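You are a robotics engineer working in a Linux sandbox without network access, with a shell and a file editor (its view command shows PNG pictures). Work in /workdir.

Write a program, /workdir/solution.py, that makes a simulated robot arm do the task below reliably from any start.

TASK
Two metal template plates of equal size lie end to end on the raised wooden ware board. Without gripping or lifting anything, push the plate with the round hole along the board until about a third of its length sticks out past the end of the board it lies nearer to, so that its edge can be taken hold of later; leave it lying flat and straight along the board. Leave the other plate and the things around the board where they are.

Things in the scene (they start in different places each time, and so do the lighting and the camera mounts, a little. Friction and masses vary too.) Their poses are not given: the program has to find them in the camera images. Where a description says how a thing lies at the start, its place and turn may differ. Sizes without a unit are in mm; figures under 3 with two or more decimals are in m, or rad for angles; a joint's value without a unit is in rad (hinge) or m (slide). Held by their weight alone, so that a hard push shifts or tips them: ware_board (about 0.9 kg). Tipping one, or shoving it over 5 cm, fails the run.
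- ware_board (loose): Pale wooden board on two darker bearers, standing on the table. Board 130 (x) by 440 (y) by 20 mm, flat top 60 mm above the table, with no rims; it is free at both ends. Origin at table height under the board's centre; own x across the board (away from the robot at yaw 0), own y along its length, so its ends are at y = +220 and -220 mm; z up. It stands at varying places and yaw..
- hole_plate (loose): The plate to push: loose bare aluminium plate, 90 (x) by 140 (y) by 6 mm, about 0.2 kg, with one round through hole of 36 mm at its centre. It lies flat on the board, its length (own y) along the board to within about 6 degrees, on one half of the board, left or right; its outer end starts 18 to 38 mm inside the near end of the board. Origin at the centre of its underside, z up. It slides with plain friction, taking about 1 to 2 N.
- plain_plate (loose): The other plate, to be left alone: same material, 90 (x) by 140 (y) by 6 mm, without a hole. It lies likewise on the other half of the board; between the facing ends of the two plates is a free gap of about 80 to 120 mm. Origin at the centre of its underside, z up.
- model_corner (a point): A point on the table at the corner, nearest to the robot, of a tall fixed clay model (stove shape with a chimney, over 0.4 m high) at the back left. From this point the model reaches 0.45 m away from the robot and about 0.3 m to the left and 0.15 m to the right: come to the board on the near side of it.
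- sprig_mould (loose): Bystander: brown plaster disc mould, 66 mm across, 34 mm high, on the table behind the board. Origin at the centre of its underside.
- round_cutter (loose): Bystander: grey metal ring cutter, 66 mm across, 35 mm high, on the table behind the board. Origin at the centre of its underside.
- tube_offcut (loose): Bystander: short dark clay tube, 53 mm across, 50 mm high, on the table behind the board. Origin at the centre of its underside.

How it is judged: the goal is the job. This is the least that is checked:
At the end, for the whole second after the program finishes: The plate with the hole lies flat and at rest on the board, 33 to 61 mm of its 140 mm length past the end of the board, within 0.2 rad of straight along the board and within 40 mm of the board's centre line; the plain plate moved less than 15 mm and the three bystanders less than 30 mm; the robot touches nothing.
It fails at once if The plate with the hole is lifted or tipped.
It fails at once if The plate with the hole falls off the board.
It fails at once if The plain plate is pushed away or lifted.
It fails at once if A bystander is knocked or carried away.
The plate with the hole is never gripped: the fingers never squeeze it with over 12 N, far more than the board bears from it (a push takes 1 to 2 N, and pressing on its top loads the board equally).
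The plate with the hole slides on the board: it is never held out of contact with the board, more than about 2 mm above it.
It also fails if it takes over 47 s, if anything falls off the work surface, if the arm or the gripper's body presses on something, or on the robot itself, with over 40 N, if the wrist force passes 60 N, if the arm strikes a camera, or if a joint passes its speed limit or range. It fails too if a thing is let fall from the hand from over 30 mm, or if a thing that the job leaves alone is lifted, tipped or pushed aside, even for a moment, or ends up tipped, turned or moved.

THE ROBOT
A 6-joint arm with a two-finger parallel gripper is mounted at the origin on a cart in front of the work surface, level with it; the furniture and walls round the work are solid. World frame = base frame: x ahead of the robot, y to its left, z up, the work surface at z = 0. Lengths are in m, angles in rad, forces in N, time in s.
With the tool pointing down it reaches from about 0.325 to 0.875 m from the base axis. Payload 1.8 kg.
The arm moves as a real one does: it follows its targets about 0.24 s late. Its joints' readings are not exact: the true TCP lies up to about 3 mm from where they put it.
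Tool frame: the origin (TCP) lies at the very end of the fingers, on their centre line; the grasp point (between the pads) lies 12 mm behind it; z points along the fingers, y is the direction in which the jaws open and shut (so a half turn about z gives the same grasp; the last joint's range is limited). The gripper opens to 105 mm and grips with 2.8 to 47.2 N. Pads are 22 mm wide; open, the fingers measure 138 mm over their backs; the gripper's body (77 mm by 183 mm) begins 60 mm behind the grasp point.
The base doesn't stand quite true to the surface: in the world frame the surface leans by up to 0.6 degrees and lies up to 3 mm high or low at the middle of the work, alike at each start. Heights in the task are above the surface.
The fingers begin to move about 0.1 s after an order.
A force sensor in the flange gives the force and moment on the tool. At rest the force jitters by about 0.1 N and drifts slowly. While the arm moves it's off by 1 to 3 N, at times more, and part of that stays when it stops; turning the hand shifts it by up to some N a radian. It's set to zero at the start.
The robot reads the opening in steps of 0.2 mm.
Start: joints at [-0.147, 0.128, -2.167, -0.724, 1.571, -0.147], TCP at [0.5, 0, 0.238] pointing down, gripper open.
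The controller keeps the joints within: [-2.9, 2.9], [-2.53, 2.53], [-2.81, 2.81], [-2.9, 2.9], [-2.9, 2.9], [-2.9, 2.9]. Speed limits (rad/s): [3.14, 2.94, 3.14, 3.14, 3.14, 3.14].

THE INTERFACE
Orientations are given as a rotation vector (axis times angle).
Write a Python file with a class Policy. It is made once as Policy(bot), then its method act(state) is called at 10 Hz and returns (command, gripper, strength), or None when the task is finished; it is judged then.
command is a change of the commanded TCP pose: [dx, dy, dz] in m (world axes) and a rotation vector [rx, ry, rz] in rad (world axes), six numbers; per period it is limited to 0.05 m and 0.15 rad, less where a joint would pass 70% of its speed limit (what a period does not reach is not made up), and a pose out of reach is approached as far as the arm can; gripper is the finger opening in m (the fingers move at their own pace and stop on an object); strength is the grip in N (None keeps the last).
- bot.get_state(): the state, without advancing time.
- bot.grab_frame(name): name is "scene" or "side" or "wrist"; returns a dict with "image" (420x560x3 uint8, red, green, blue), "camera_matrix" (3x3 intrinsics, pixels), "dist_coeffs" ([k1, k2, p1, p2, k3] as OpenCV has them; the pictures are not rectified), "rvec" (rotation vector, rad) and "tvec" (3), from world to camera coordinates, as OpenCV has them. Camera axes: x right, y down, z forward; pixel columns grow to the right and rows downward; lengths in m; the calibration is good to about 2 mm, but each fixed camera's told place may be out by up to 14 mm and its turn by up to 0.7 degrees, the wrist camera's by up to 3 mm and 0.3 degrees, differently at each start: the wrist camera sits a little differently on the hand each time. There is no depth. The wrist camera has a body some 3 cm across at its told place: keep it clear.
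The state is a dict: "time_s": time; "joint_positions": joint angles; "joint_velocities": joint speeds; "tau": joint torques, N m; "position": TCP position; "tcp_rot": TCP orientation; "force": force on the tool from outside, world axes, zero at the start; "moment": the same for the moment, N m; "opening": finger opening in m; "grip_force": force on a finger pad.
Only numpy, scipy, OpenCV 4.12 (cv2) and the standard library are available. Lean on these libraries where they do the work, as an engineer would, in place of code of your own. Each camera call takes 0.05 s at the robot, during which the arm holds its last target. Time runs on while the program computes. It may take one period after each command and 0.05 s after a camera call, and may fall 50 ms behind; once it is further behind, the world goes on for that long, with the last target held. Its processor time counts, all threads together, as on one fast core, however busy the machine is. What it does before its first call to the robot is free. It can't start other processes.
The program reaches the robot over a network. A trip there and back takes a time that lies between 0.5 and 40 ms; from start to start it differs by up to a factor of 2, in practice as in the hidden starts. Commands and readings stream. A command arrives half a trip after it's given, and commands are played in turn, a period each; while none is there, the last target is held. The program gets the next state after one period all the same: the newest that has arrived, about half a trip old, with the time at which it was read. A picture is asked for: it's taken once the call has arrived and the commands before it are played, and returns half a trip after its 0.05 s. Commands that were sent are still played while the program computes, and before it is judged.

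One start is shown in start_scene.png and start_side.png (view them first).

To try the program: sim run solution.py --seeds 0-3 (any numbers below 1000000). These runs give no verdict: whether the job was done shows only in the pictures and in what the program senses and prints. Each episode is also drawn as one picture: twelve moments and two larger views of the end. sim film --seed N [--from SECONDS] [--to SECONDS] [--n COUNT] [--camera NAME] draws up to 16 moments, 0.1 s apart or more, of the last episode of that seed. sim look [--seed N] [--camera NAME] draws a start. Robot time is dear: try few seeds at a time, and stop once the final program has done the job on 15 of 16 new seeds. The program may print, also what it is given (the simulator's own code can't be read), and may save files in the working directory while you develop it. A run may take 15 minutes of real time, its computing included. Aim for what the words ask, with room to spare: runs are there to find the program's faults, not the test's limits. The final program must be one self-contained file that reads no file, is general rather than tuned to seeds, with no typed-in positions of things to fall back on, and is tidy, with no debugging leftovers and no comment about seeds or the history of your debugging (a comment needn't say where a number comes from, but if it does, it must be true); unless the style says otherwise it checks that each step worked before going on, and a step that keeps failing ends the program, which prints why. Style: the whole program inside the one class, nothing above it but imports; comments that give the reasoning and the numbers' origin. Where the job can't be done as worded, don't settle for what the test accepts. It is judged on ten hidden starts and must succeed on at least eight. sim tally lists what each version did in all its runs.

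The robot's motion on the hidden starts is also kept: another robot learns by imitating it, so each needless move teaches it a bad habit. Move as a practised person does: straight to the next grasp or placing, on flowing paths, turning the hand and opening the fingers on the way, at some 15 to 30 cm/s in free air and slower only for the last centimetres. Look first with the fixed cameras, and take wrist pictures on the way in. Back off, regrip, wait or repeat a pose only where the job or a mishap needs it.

View /workdir/start_scene.png

View /workdir/start_side.png

```bash
cd /workdir; ls -la; sim --help; sim run --help; sim look --help; sim film --help; python3 -c "import cv2,scipy,numpy;print(cv2.__version__,scipy.__version__,numpy.__version__)"; nproc
```

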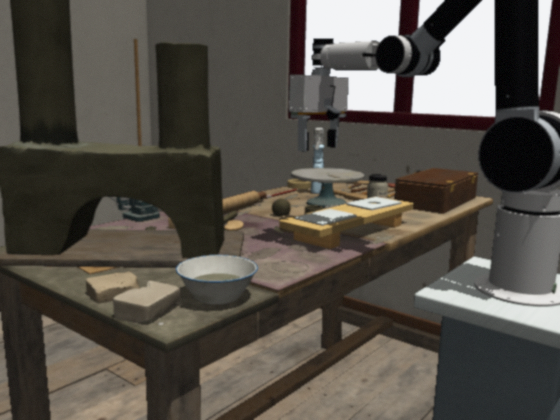

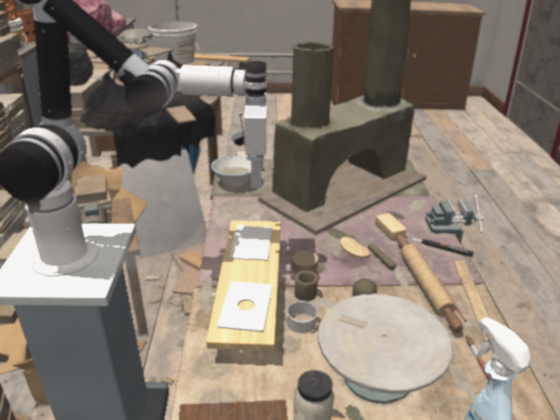

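```text
total 640
drwxr-xr-x  3 agent agent   4096 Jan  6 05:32 .
drwxr-xr-x 23 root  root    4096 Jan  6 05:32 ..
drwxr-xr-x  2 agent agent   4096 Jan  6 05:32 pics
-rw-r--r--  1 agent agent 328407 Jan  1  1970 start_scene.png
-rw-r--r--  1 agent agent 308026 Jan  1  1970 start_side.png
usage: sim [-h] {run,look,film,tally} ...

positional arguments:
  {run,look,film,tally}

options:
  -h, --help            show this help message and exit
usage: sim run [-h] [--seeds SEEDS] [--film] program

positional arguments:
  program

options:
  -h, --help     show this help message and exit
  --seeds SEEDS
  --film
usage: sim look [-h] [--seed SEED] [--camera CAMERA]

options:
  -h, --help       show this help message and exit
  --seed SEED
  --camera CAMERA
usage: sim film [-h] [--seed SEED] [--from START] [--to STOP] [--n N]
                [--camera CAMERA]

options:
  -h, --help       show this help message and exit
  --seed SEED
  --from START
  --to STOP
  --n N
  --camera CAMERA
4.12.0 1.16.1 2.3.5
4
```

```bash
cd /workdir; for s in 0 1 2 3 4 5; do for c in side wrist scene; do sim look --seed $s --camera $c; done; done; ls -la pics; sim tally
```

```text
picture: /workdir/pics/look_1.png
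picture: /workdir/pics/look_2.png
picture: /workdir/pics/look_3.png
picture: /workdir/pics/look_4.png
picture: /workdir/pics/look_5.png
picture: /workdir/pics/look_6.png
picture: /workdir/pics/look_7.png
picture: /workdir/pics/look_8.png
picture: /workdir/pics/look_9.png
picture: /workdir/pics/look_10.png
picture: /workdir/pics/look_11.png
picture: /workdir/pics/look_12.png
picture: /workdir/pics/look_13.png
picture: /workdir/pics/look_14.png
picture: /workdir/pics/look_15.png
picture: /workdir/pics/look_16.png
picture: /workdir/pics/look_17.png
picture: /workdir/pics/look_18.png
total 5300
drwxr-xr-x 2 agent agent   4096 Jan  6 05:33 .
drwxr-xr-x 3 agent agent   4096 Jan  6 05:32 ..
-rw-r--r-- 1 agent agent 303451 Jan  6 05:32 look_1.png
-rw-r--r-- 1 agent agent 306412 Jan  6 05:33 look_10.png
-rw-r--r-- 1 agent agent 271764 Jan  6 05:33 look_11.png
-rw-r--r-- 1 agent agent 324576 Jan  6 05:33 look_12.png
-rw-r--r-- 1 agent agent 299359 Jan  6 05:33 look_13.png
-rw-r--r-- 1 agent agent 259502 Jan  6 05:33 look_14.png
-rw-r--r-- 1 agent agent 328152 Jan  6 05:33 look_15.png
-rw-r--r-- 1 agent agent 314281 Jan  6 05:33 look_16.png
-rw-r--r-- 1 agent agent 262805 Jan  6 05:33 look_17.png
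-rw-r--r-- 1 agent agent 331469 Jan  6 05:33 look_18.png
-rw-r--r-- 1 agent agent 263019 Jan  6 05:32 look_2.png
-rw-r--r-- 1 agent agent 318121 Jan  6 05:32 look_3.png
-rw-r--r-- 1 agent agent 307347 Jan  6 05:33 look_4.png
-rw-r--r-- 1 agent agent 258658 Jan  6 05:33 look_5.png
-rw-r--r-- 1 agent agent 320576 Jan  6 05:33 look_6.png
-rw-r--r-- 1 agent agent 307397 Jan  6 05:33 look_7.png
-rw-r--r-- 1 agent agent 269813 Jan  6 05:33 look_8.png
-rw-r--r-- 1 agent agent 324587 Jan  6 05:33 look_9.png
no runs yet
```

```bash
cd /workdir; python3 -c "
import cv2,numpy as np
for k,n in enumerate(['side','wrist','scene']):
    im=[cv2.imread(f'pics/look_{3*s+k+1}.png') for s in range(6)]
    cv2.imwrite(f'/tmp/m_{n}.png',np.vstack([np.hstack(im[:3]),np.hstack(im[3:])]))
"
```

View /tmp/m_side.png

View /tmp/m_wrist.png

View /tmp/m_scene.png

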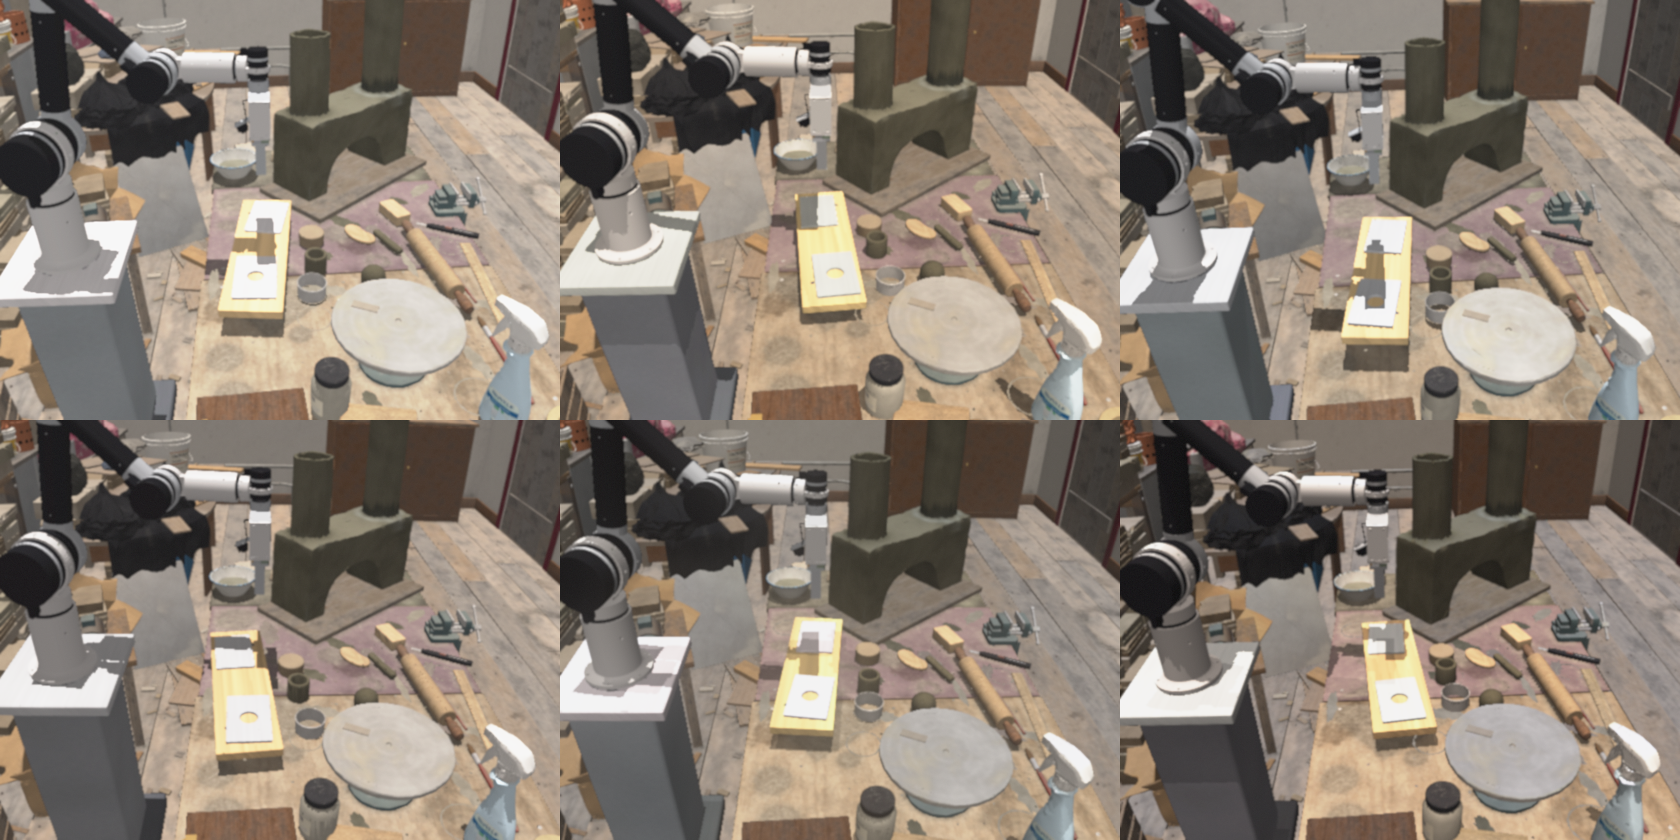

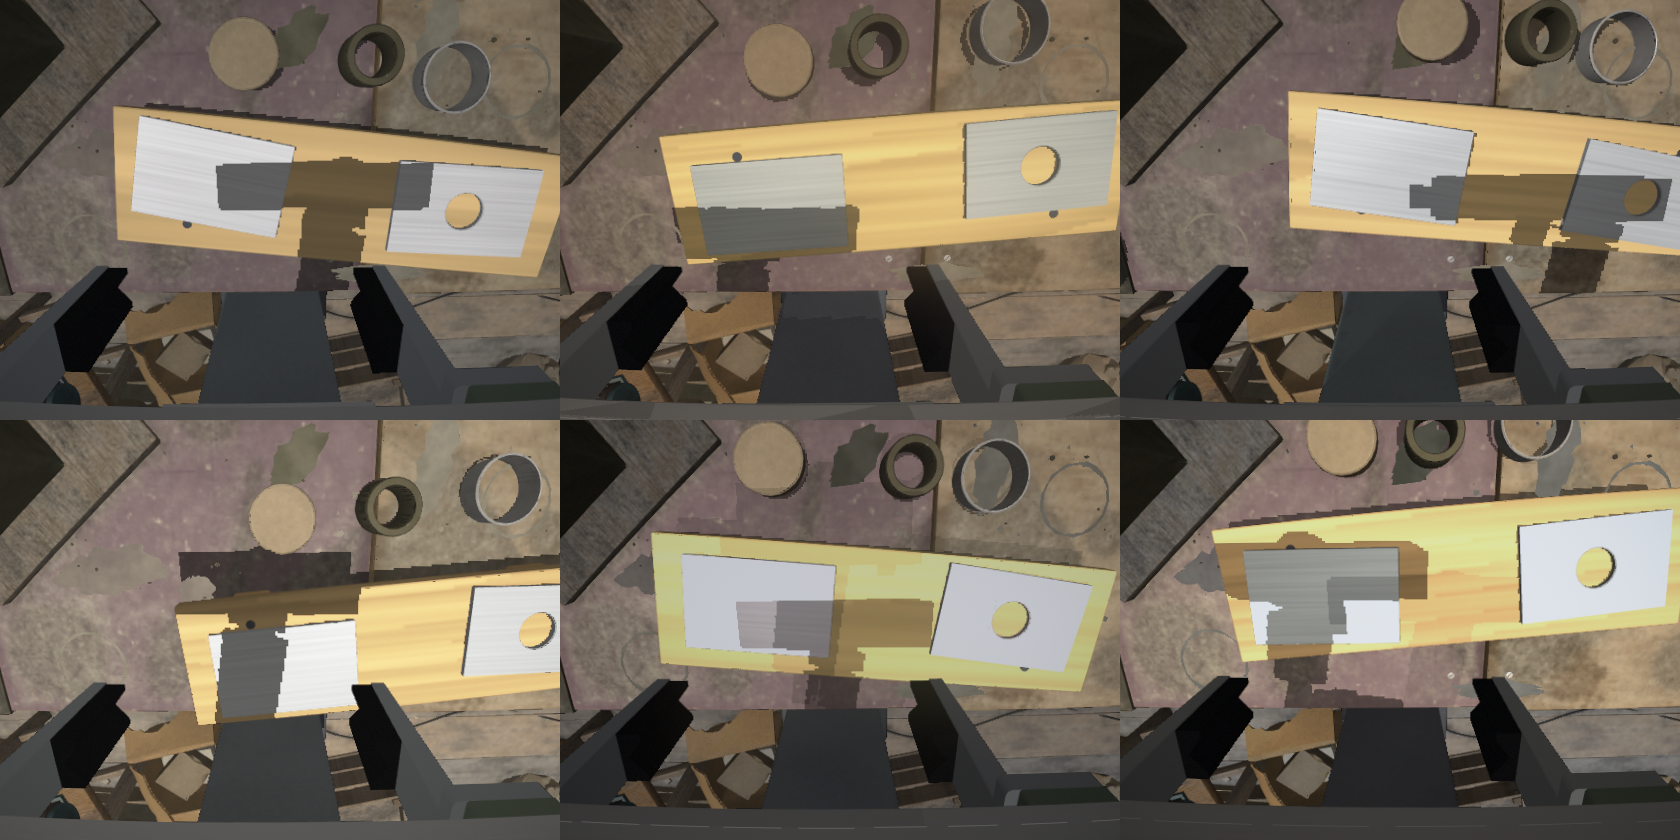

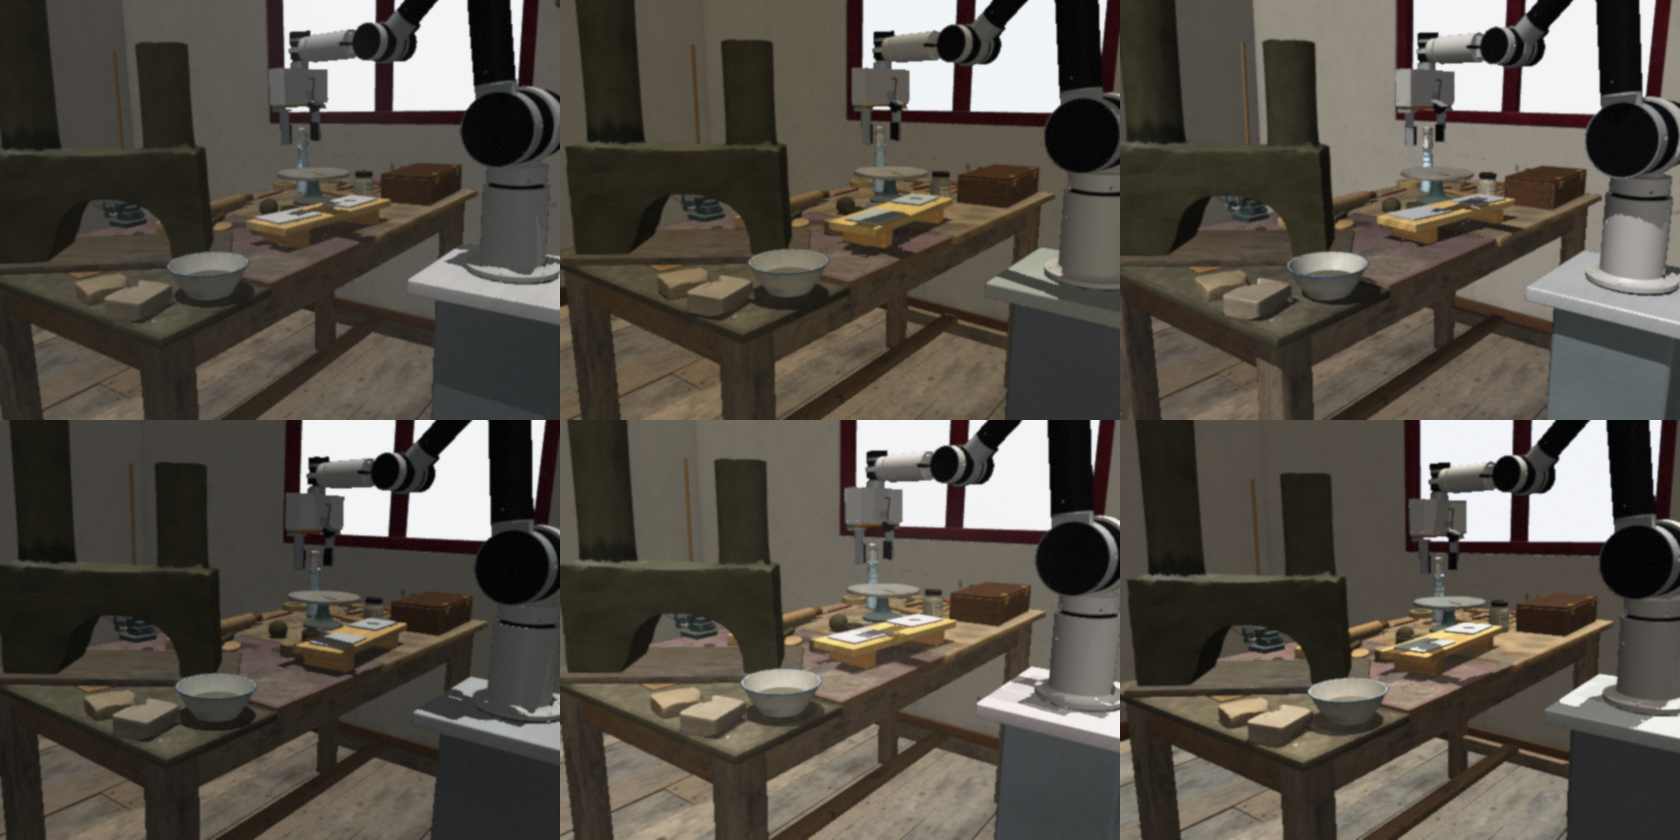

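```bash
cd /workdir; for s in $(seq 6 21); do sim look --seed $s --camera wrist; done >/dev/null; python3 -c "
import cv2,numpy as np
im=[cv2.resize(cv2.imread(f'pics/look_{19+s}.png'),None,fx=.75,fy=.75,interpolation=cv2.INTER_AREA) for s in range(16)]
cv2.imwrite(f'/tmp/m.png',np.vstack([np.hstack(im[i:i+4]) for i in range(0,16,4)]))
"
```

View /tmp/m.png

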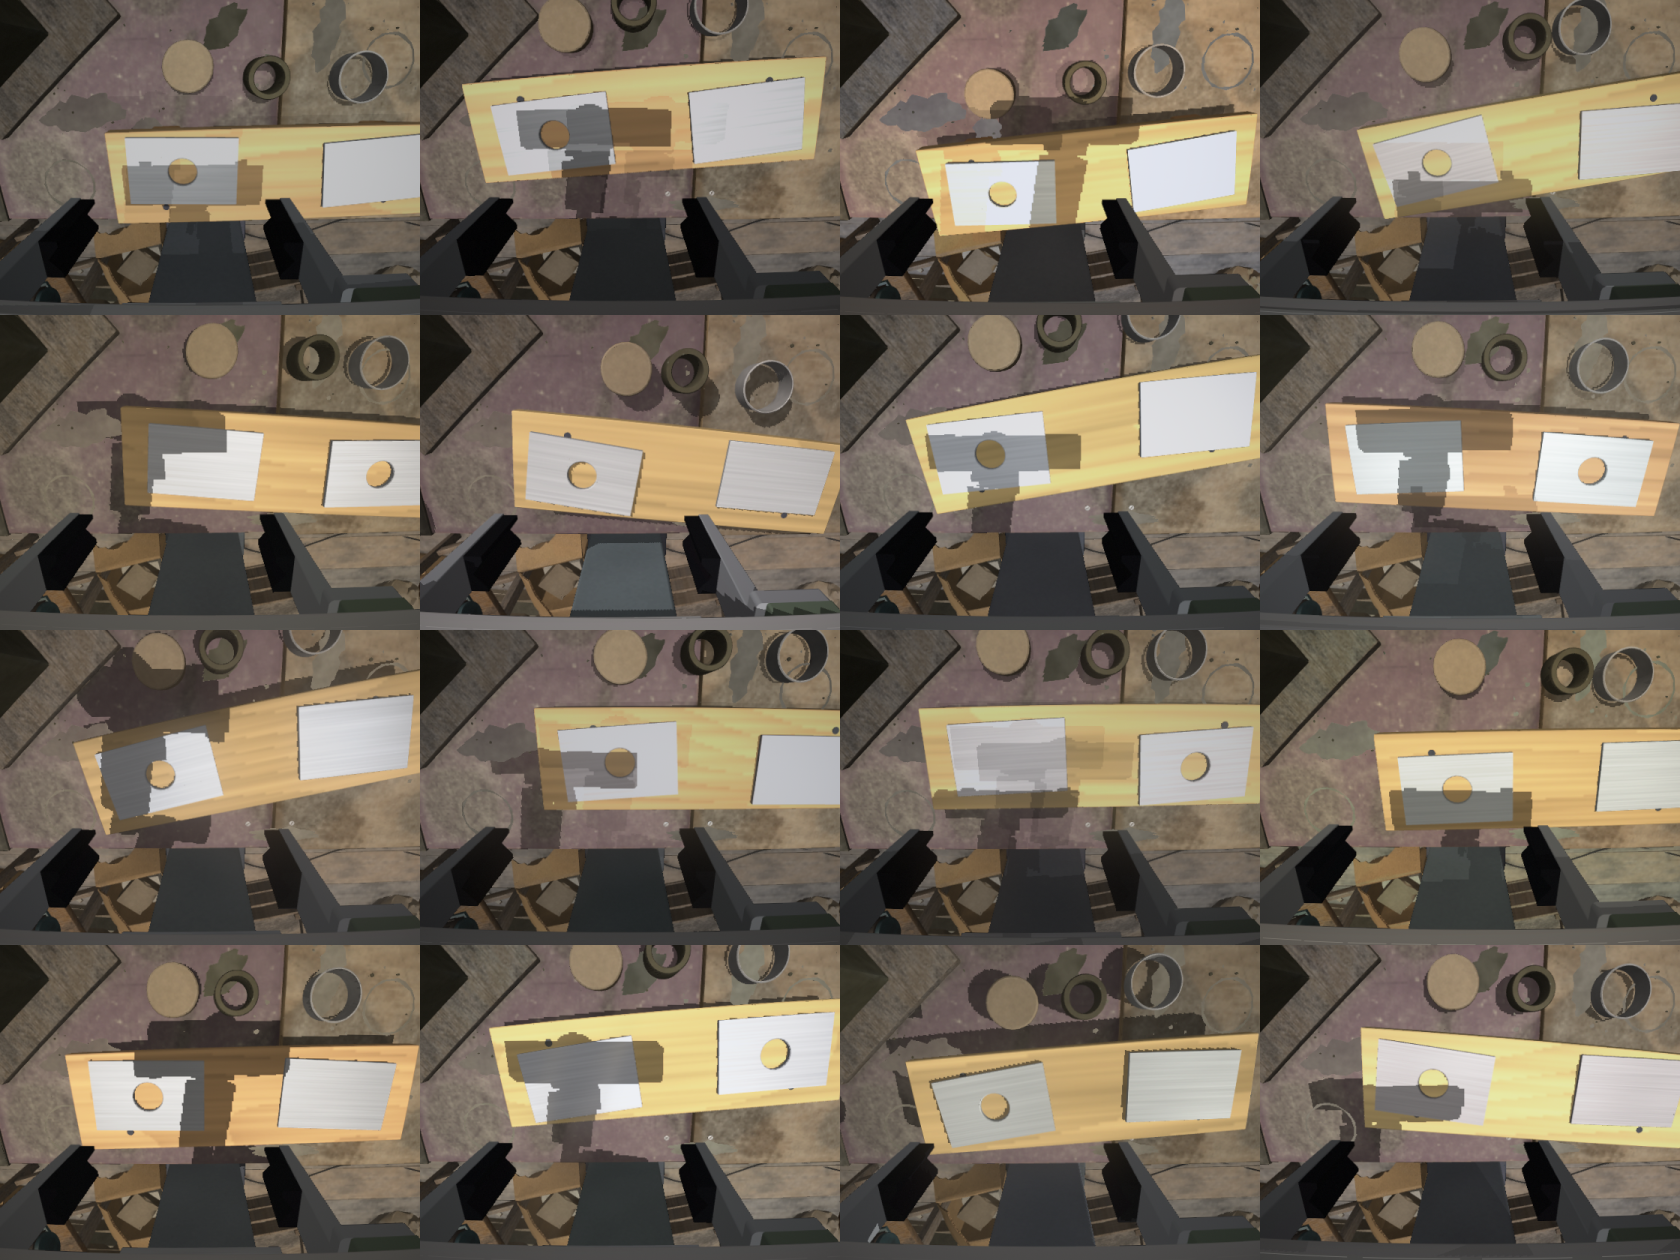

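```bash
cd /workdir; mkdir -p dev data; cat > dev/probe.py <<'E'
import numpy as np, pickle, time, os
class Policy:
    def __init__(s,bot):
        s.bot=bot; s.k=0; s.log=[]
    def act(s,st):
        if s.k==0:
            for n in ('side','wrist','scene'):
                s.log.append((n,s.bot.grab_frame(n),s.bot.get_state()))
            print(st)
        s.k+=1
        if s.k<10: return np.zeros(6),0.06,None
        s.log.append(('wrist',s.bot.grab_frame('wrist'),s.bot.get_state()))
        n=len(os.listdir('/workdir/data'))
        pickle.dump(s.log,open(f'/workdir/data/probe_{n}.pkl','wb'))
        return None
E
sim run dev/probe.py --seeds 6-9; ls data
```

```text
seed 6: ran (2.48 s)
  peaks (forces smoothed over 0.04 s; joint_speed as a share of its limit): {'wrist_N': 0.01, 'joint_speed': 0.0}
  printed:
    {'time_s': 0.0, 'joint_positions': array([-0.1467303 ,  0.12878675, -2.16787872, -0.72375311,  1.57076371,
           -0.14665989]), 'joint_velocities': array([-0.00147377,  0.00251752,  0.00042066, -0.00143697, -0.00113766,
            0.00075004]), 'tau': array([-5.99614441e-02, -2.57806103e+01,  1.91220280e+01, -3.27546581e+00,
            9.54155432e-03,  8.83779547e-03]), 'position': array([4.99439425e-01, 7.35214421e-05, 2.37601074e-01]), 'tcp_rot': array([-3.14131389e+00,  1.10530633e-04,  3.29535381e-03]), 'force': array([0., 0., 0.]), 'moment': array([ 0.00178534, -0.00965972,  0.00666073]), 'grip_force': 0.0, 'opening': 0.10529999999999999}
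seed 7: ran (2.51 s)
  peaks (forces smoothed over 0.04 s; joint_speed as a share of its limit): {'wrist_N': 0.01, 'joint_speed': 0.0}
  printed:
    {'time_s': 0.0, 'joint_positions': array([-0.14671723,  0.12883162, -2.16788632, -0.72380587,  1.57082207,
           -0.14673681]), 'joint_velocities': array([-0.00107482,  0.00019862,  0.00036206,  0.00029401,  0.00209586,
           -0.00175484]), 'tau': array([-5.42736891e-02, -2.57581088e+01,  1.91058516e+01, -3.25643263e+00,
           -2.48510963e-02, -2.78414494e-02]), 'position': array([4.99447596e-01, 9.15914796e-05, 2.37586261e-01]), 'tcp_rot': array([-3.14125615e+00, -3.06963417e-05,  3.28142245e-03]), 'force': array([0., 0., 0.]), 'moment': array([ 0.01138325, -0.00396772, -0.0105102 ]), 'grip_force': 0.0, 'opening': 0.10529999999999999}
seed 8: ran (2.52 s)
  peaks (forces smoothed over 0.04 s; joint_speed as a share of its limit): {'wrist_N': 0.01, 'joint_speed': 0.0}
  printed:
    {'time_s': 0.0, 'joint_positions': array([-0.1466892 ,  0.1288071 , -2.16794227, -0.72371369,  1.5708465 ,
           -0.14664874]), 'joint_velocities': array([-9.25366775e-04,  1.00365778e-03,  3.46918010e-04,  7.89482044e-05,
           -1.79997107e-04,  5.57311564e-04]), 'tau': array([-5.72734144e-02, -2.57966601e+01,  1.90892424e+01, -3.25703884e+00,
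           -2.98789770e-02, -7.10144221e-03]), 'position': array([4.99405777e-01, 1.17112790e-04, 2.37554824e-01]), 'tcp_rot': array([-3.14121383e+00,  6.36226633e-05,  3.46786165e-03]), 'force': array([0., 0., 0.]), 'moment': array([-0.01082117,  0.00378981,  0.00229794]), 'grip_force': 0.0, 'opening': 0.10529999999999999}
seed 9: ran (2.51 s)
  peaks (forces smoothed over 0.04 s; joint_speed as a share of its limit): {'wrist_N': 0.01, 'joint_speed': 0.0}
  printed:
    {'time_s': 0.0, 'joint_positions': array([-0.14664629,  0.12877863, -2.16782199, -0.72367014,  1.57076549,
           -0.14667748]), 'joint_velocities': array([-0.00196238, -0.00079783, -0.00061508, -0.00013609,  0.00024434,
           -0.00147357]), 'tau': array([ -0.06690714, -25.76760282,  19.12409151,  -3.3120881 ,
            -0.02916868,   0.02608029]), 'position': array([4.99446131e-01, 1.14876323e-04, 2.37613381e-01]), 'tcp_rot': array([-3.14130952e+00, -4.90366809e-05,  3.32310664e-03]), 'force': array([0., 0., 0.]), 'moment': array([ 0.00234022, -0.00579915, -0.00548719]), 'grip_force': 0.0, 'opening': 0.10529999999999999}
seed 6 drawn, picture: /workdir/pics/film_4_6.png
seed 7 drawn, picture: /workdir/pics/film_4_7.png
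seed 8 drawn, picture: /workdir/pics/film_4_8.png
seed 9 drawn, picture: /workdir/pics/film_4_9.png
4 run
probe_0.pkl
probe_1.pkl
probe_2.pkl
probe_3.pkl
```

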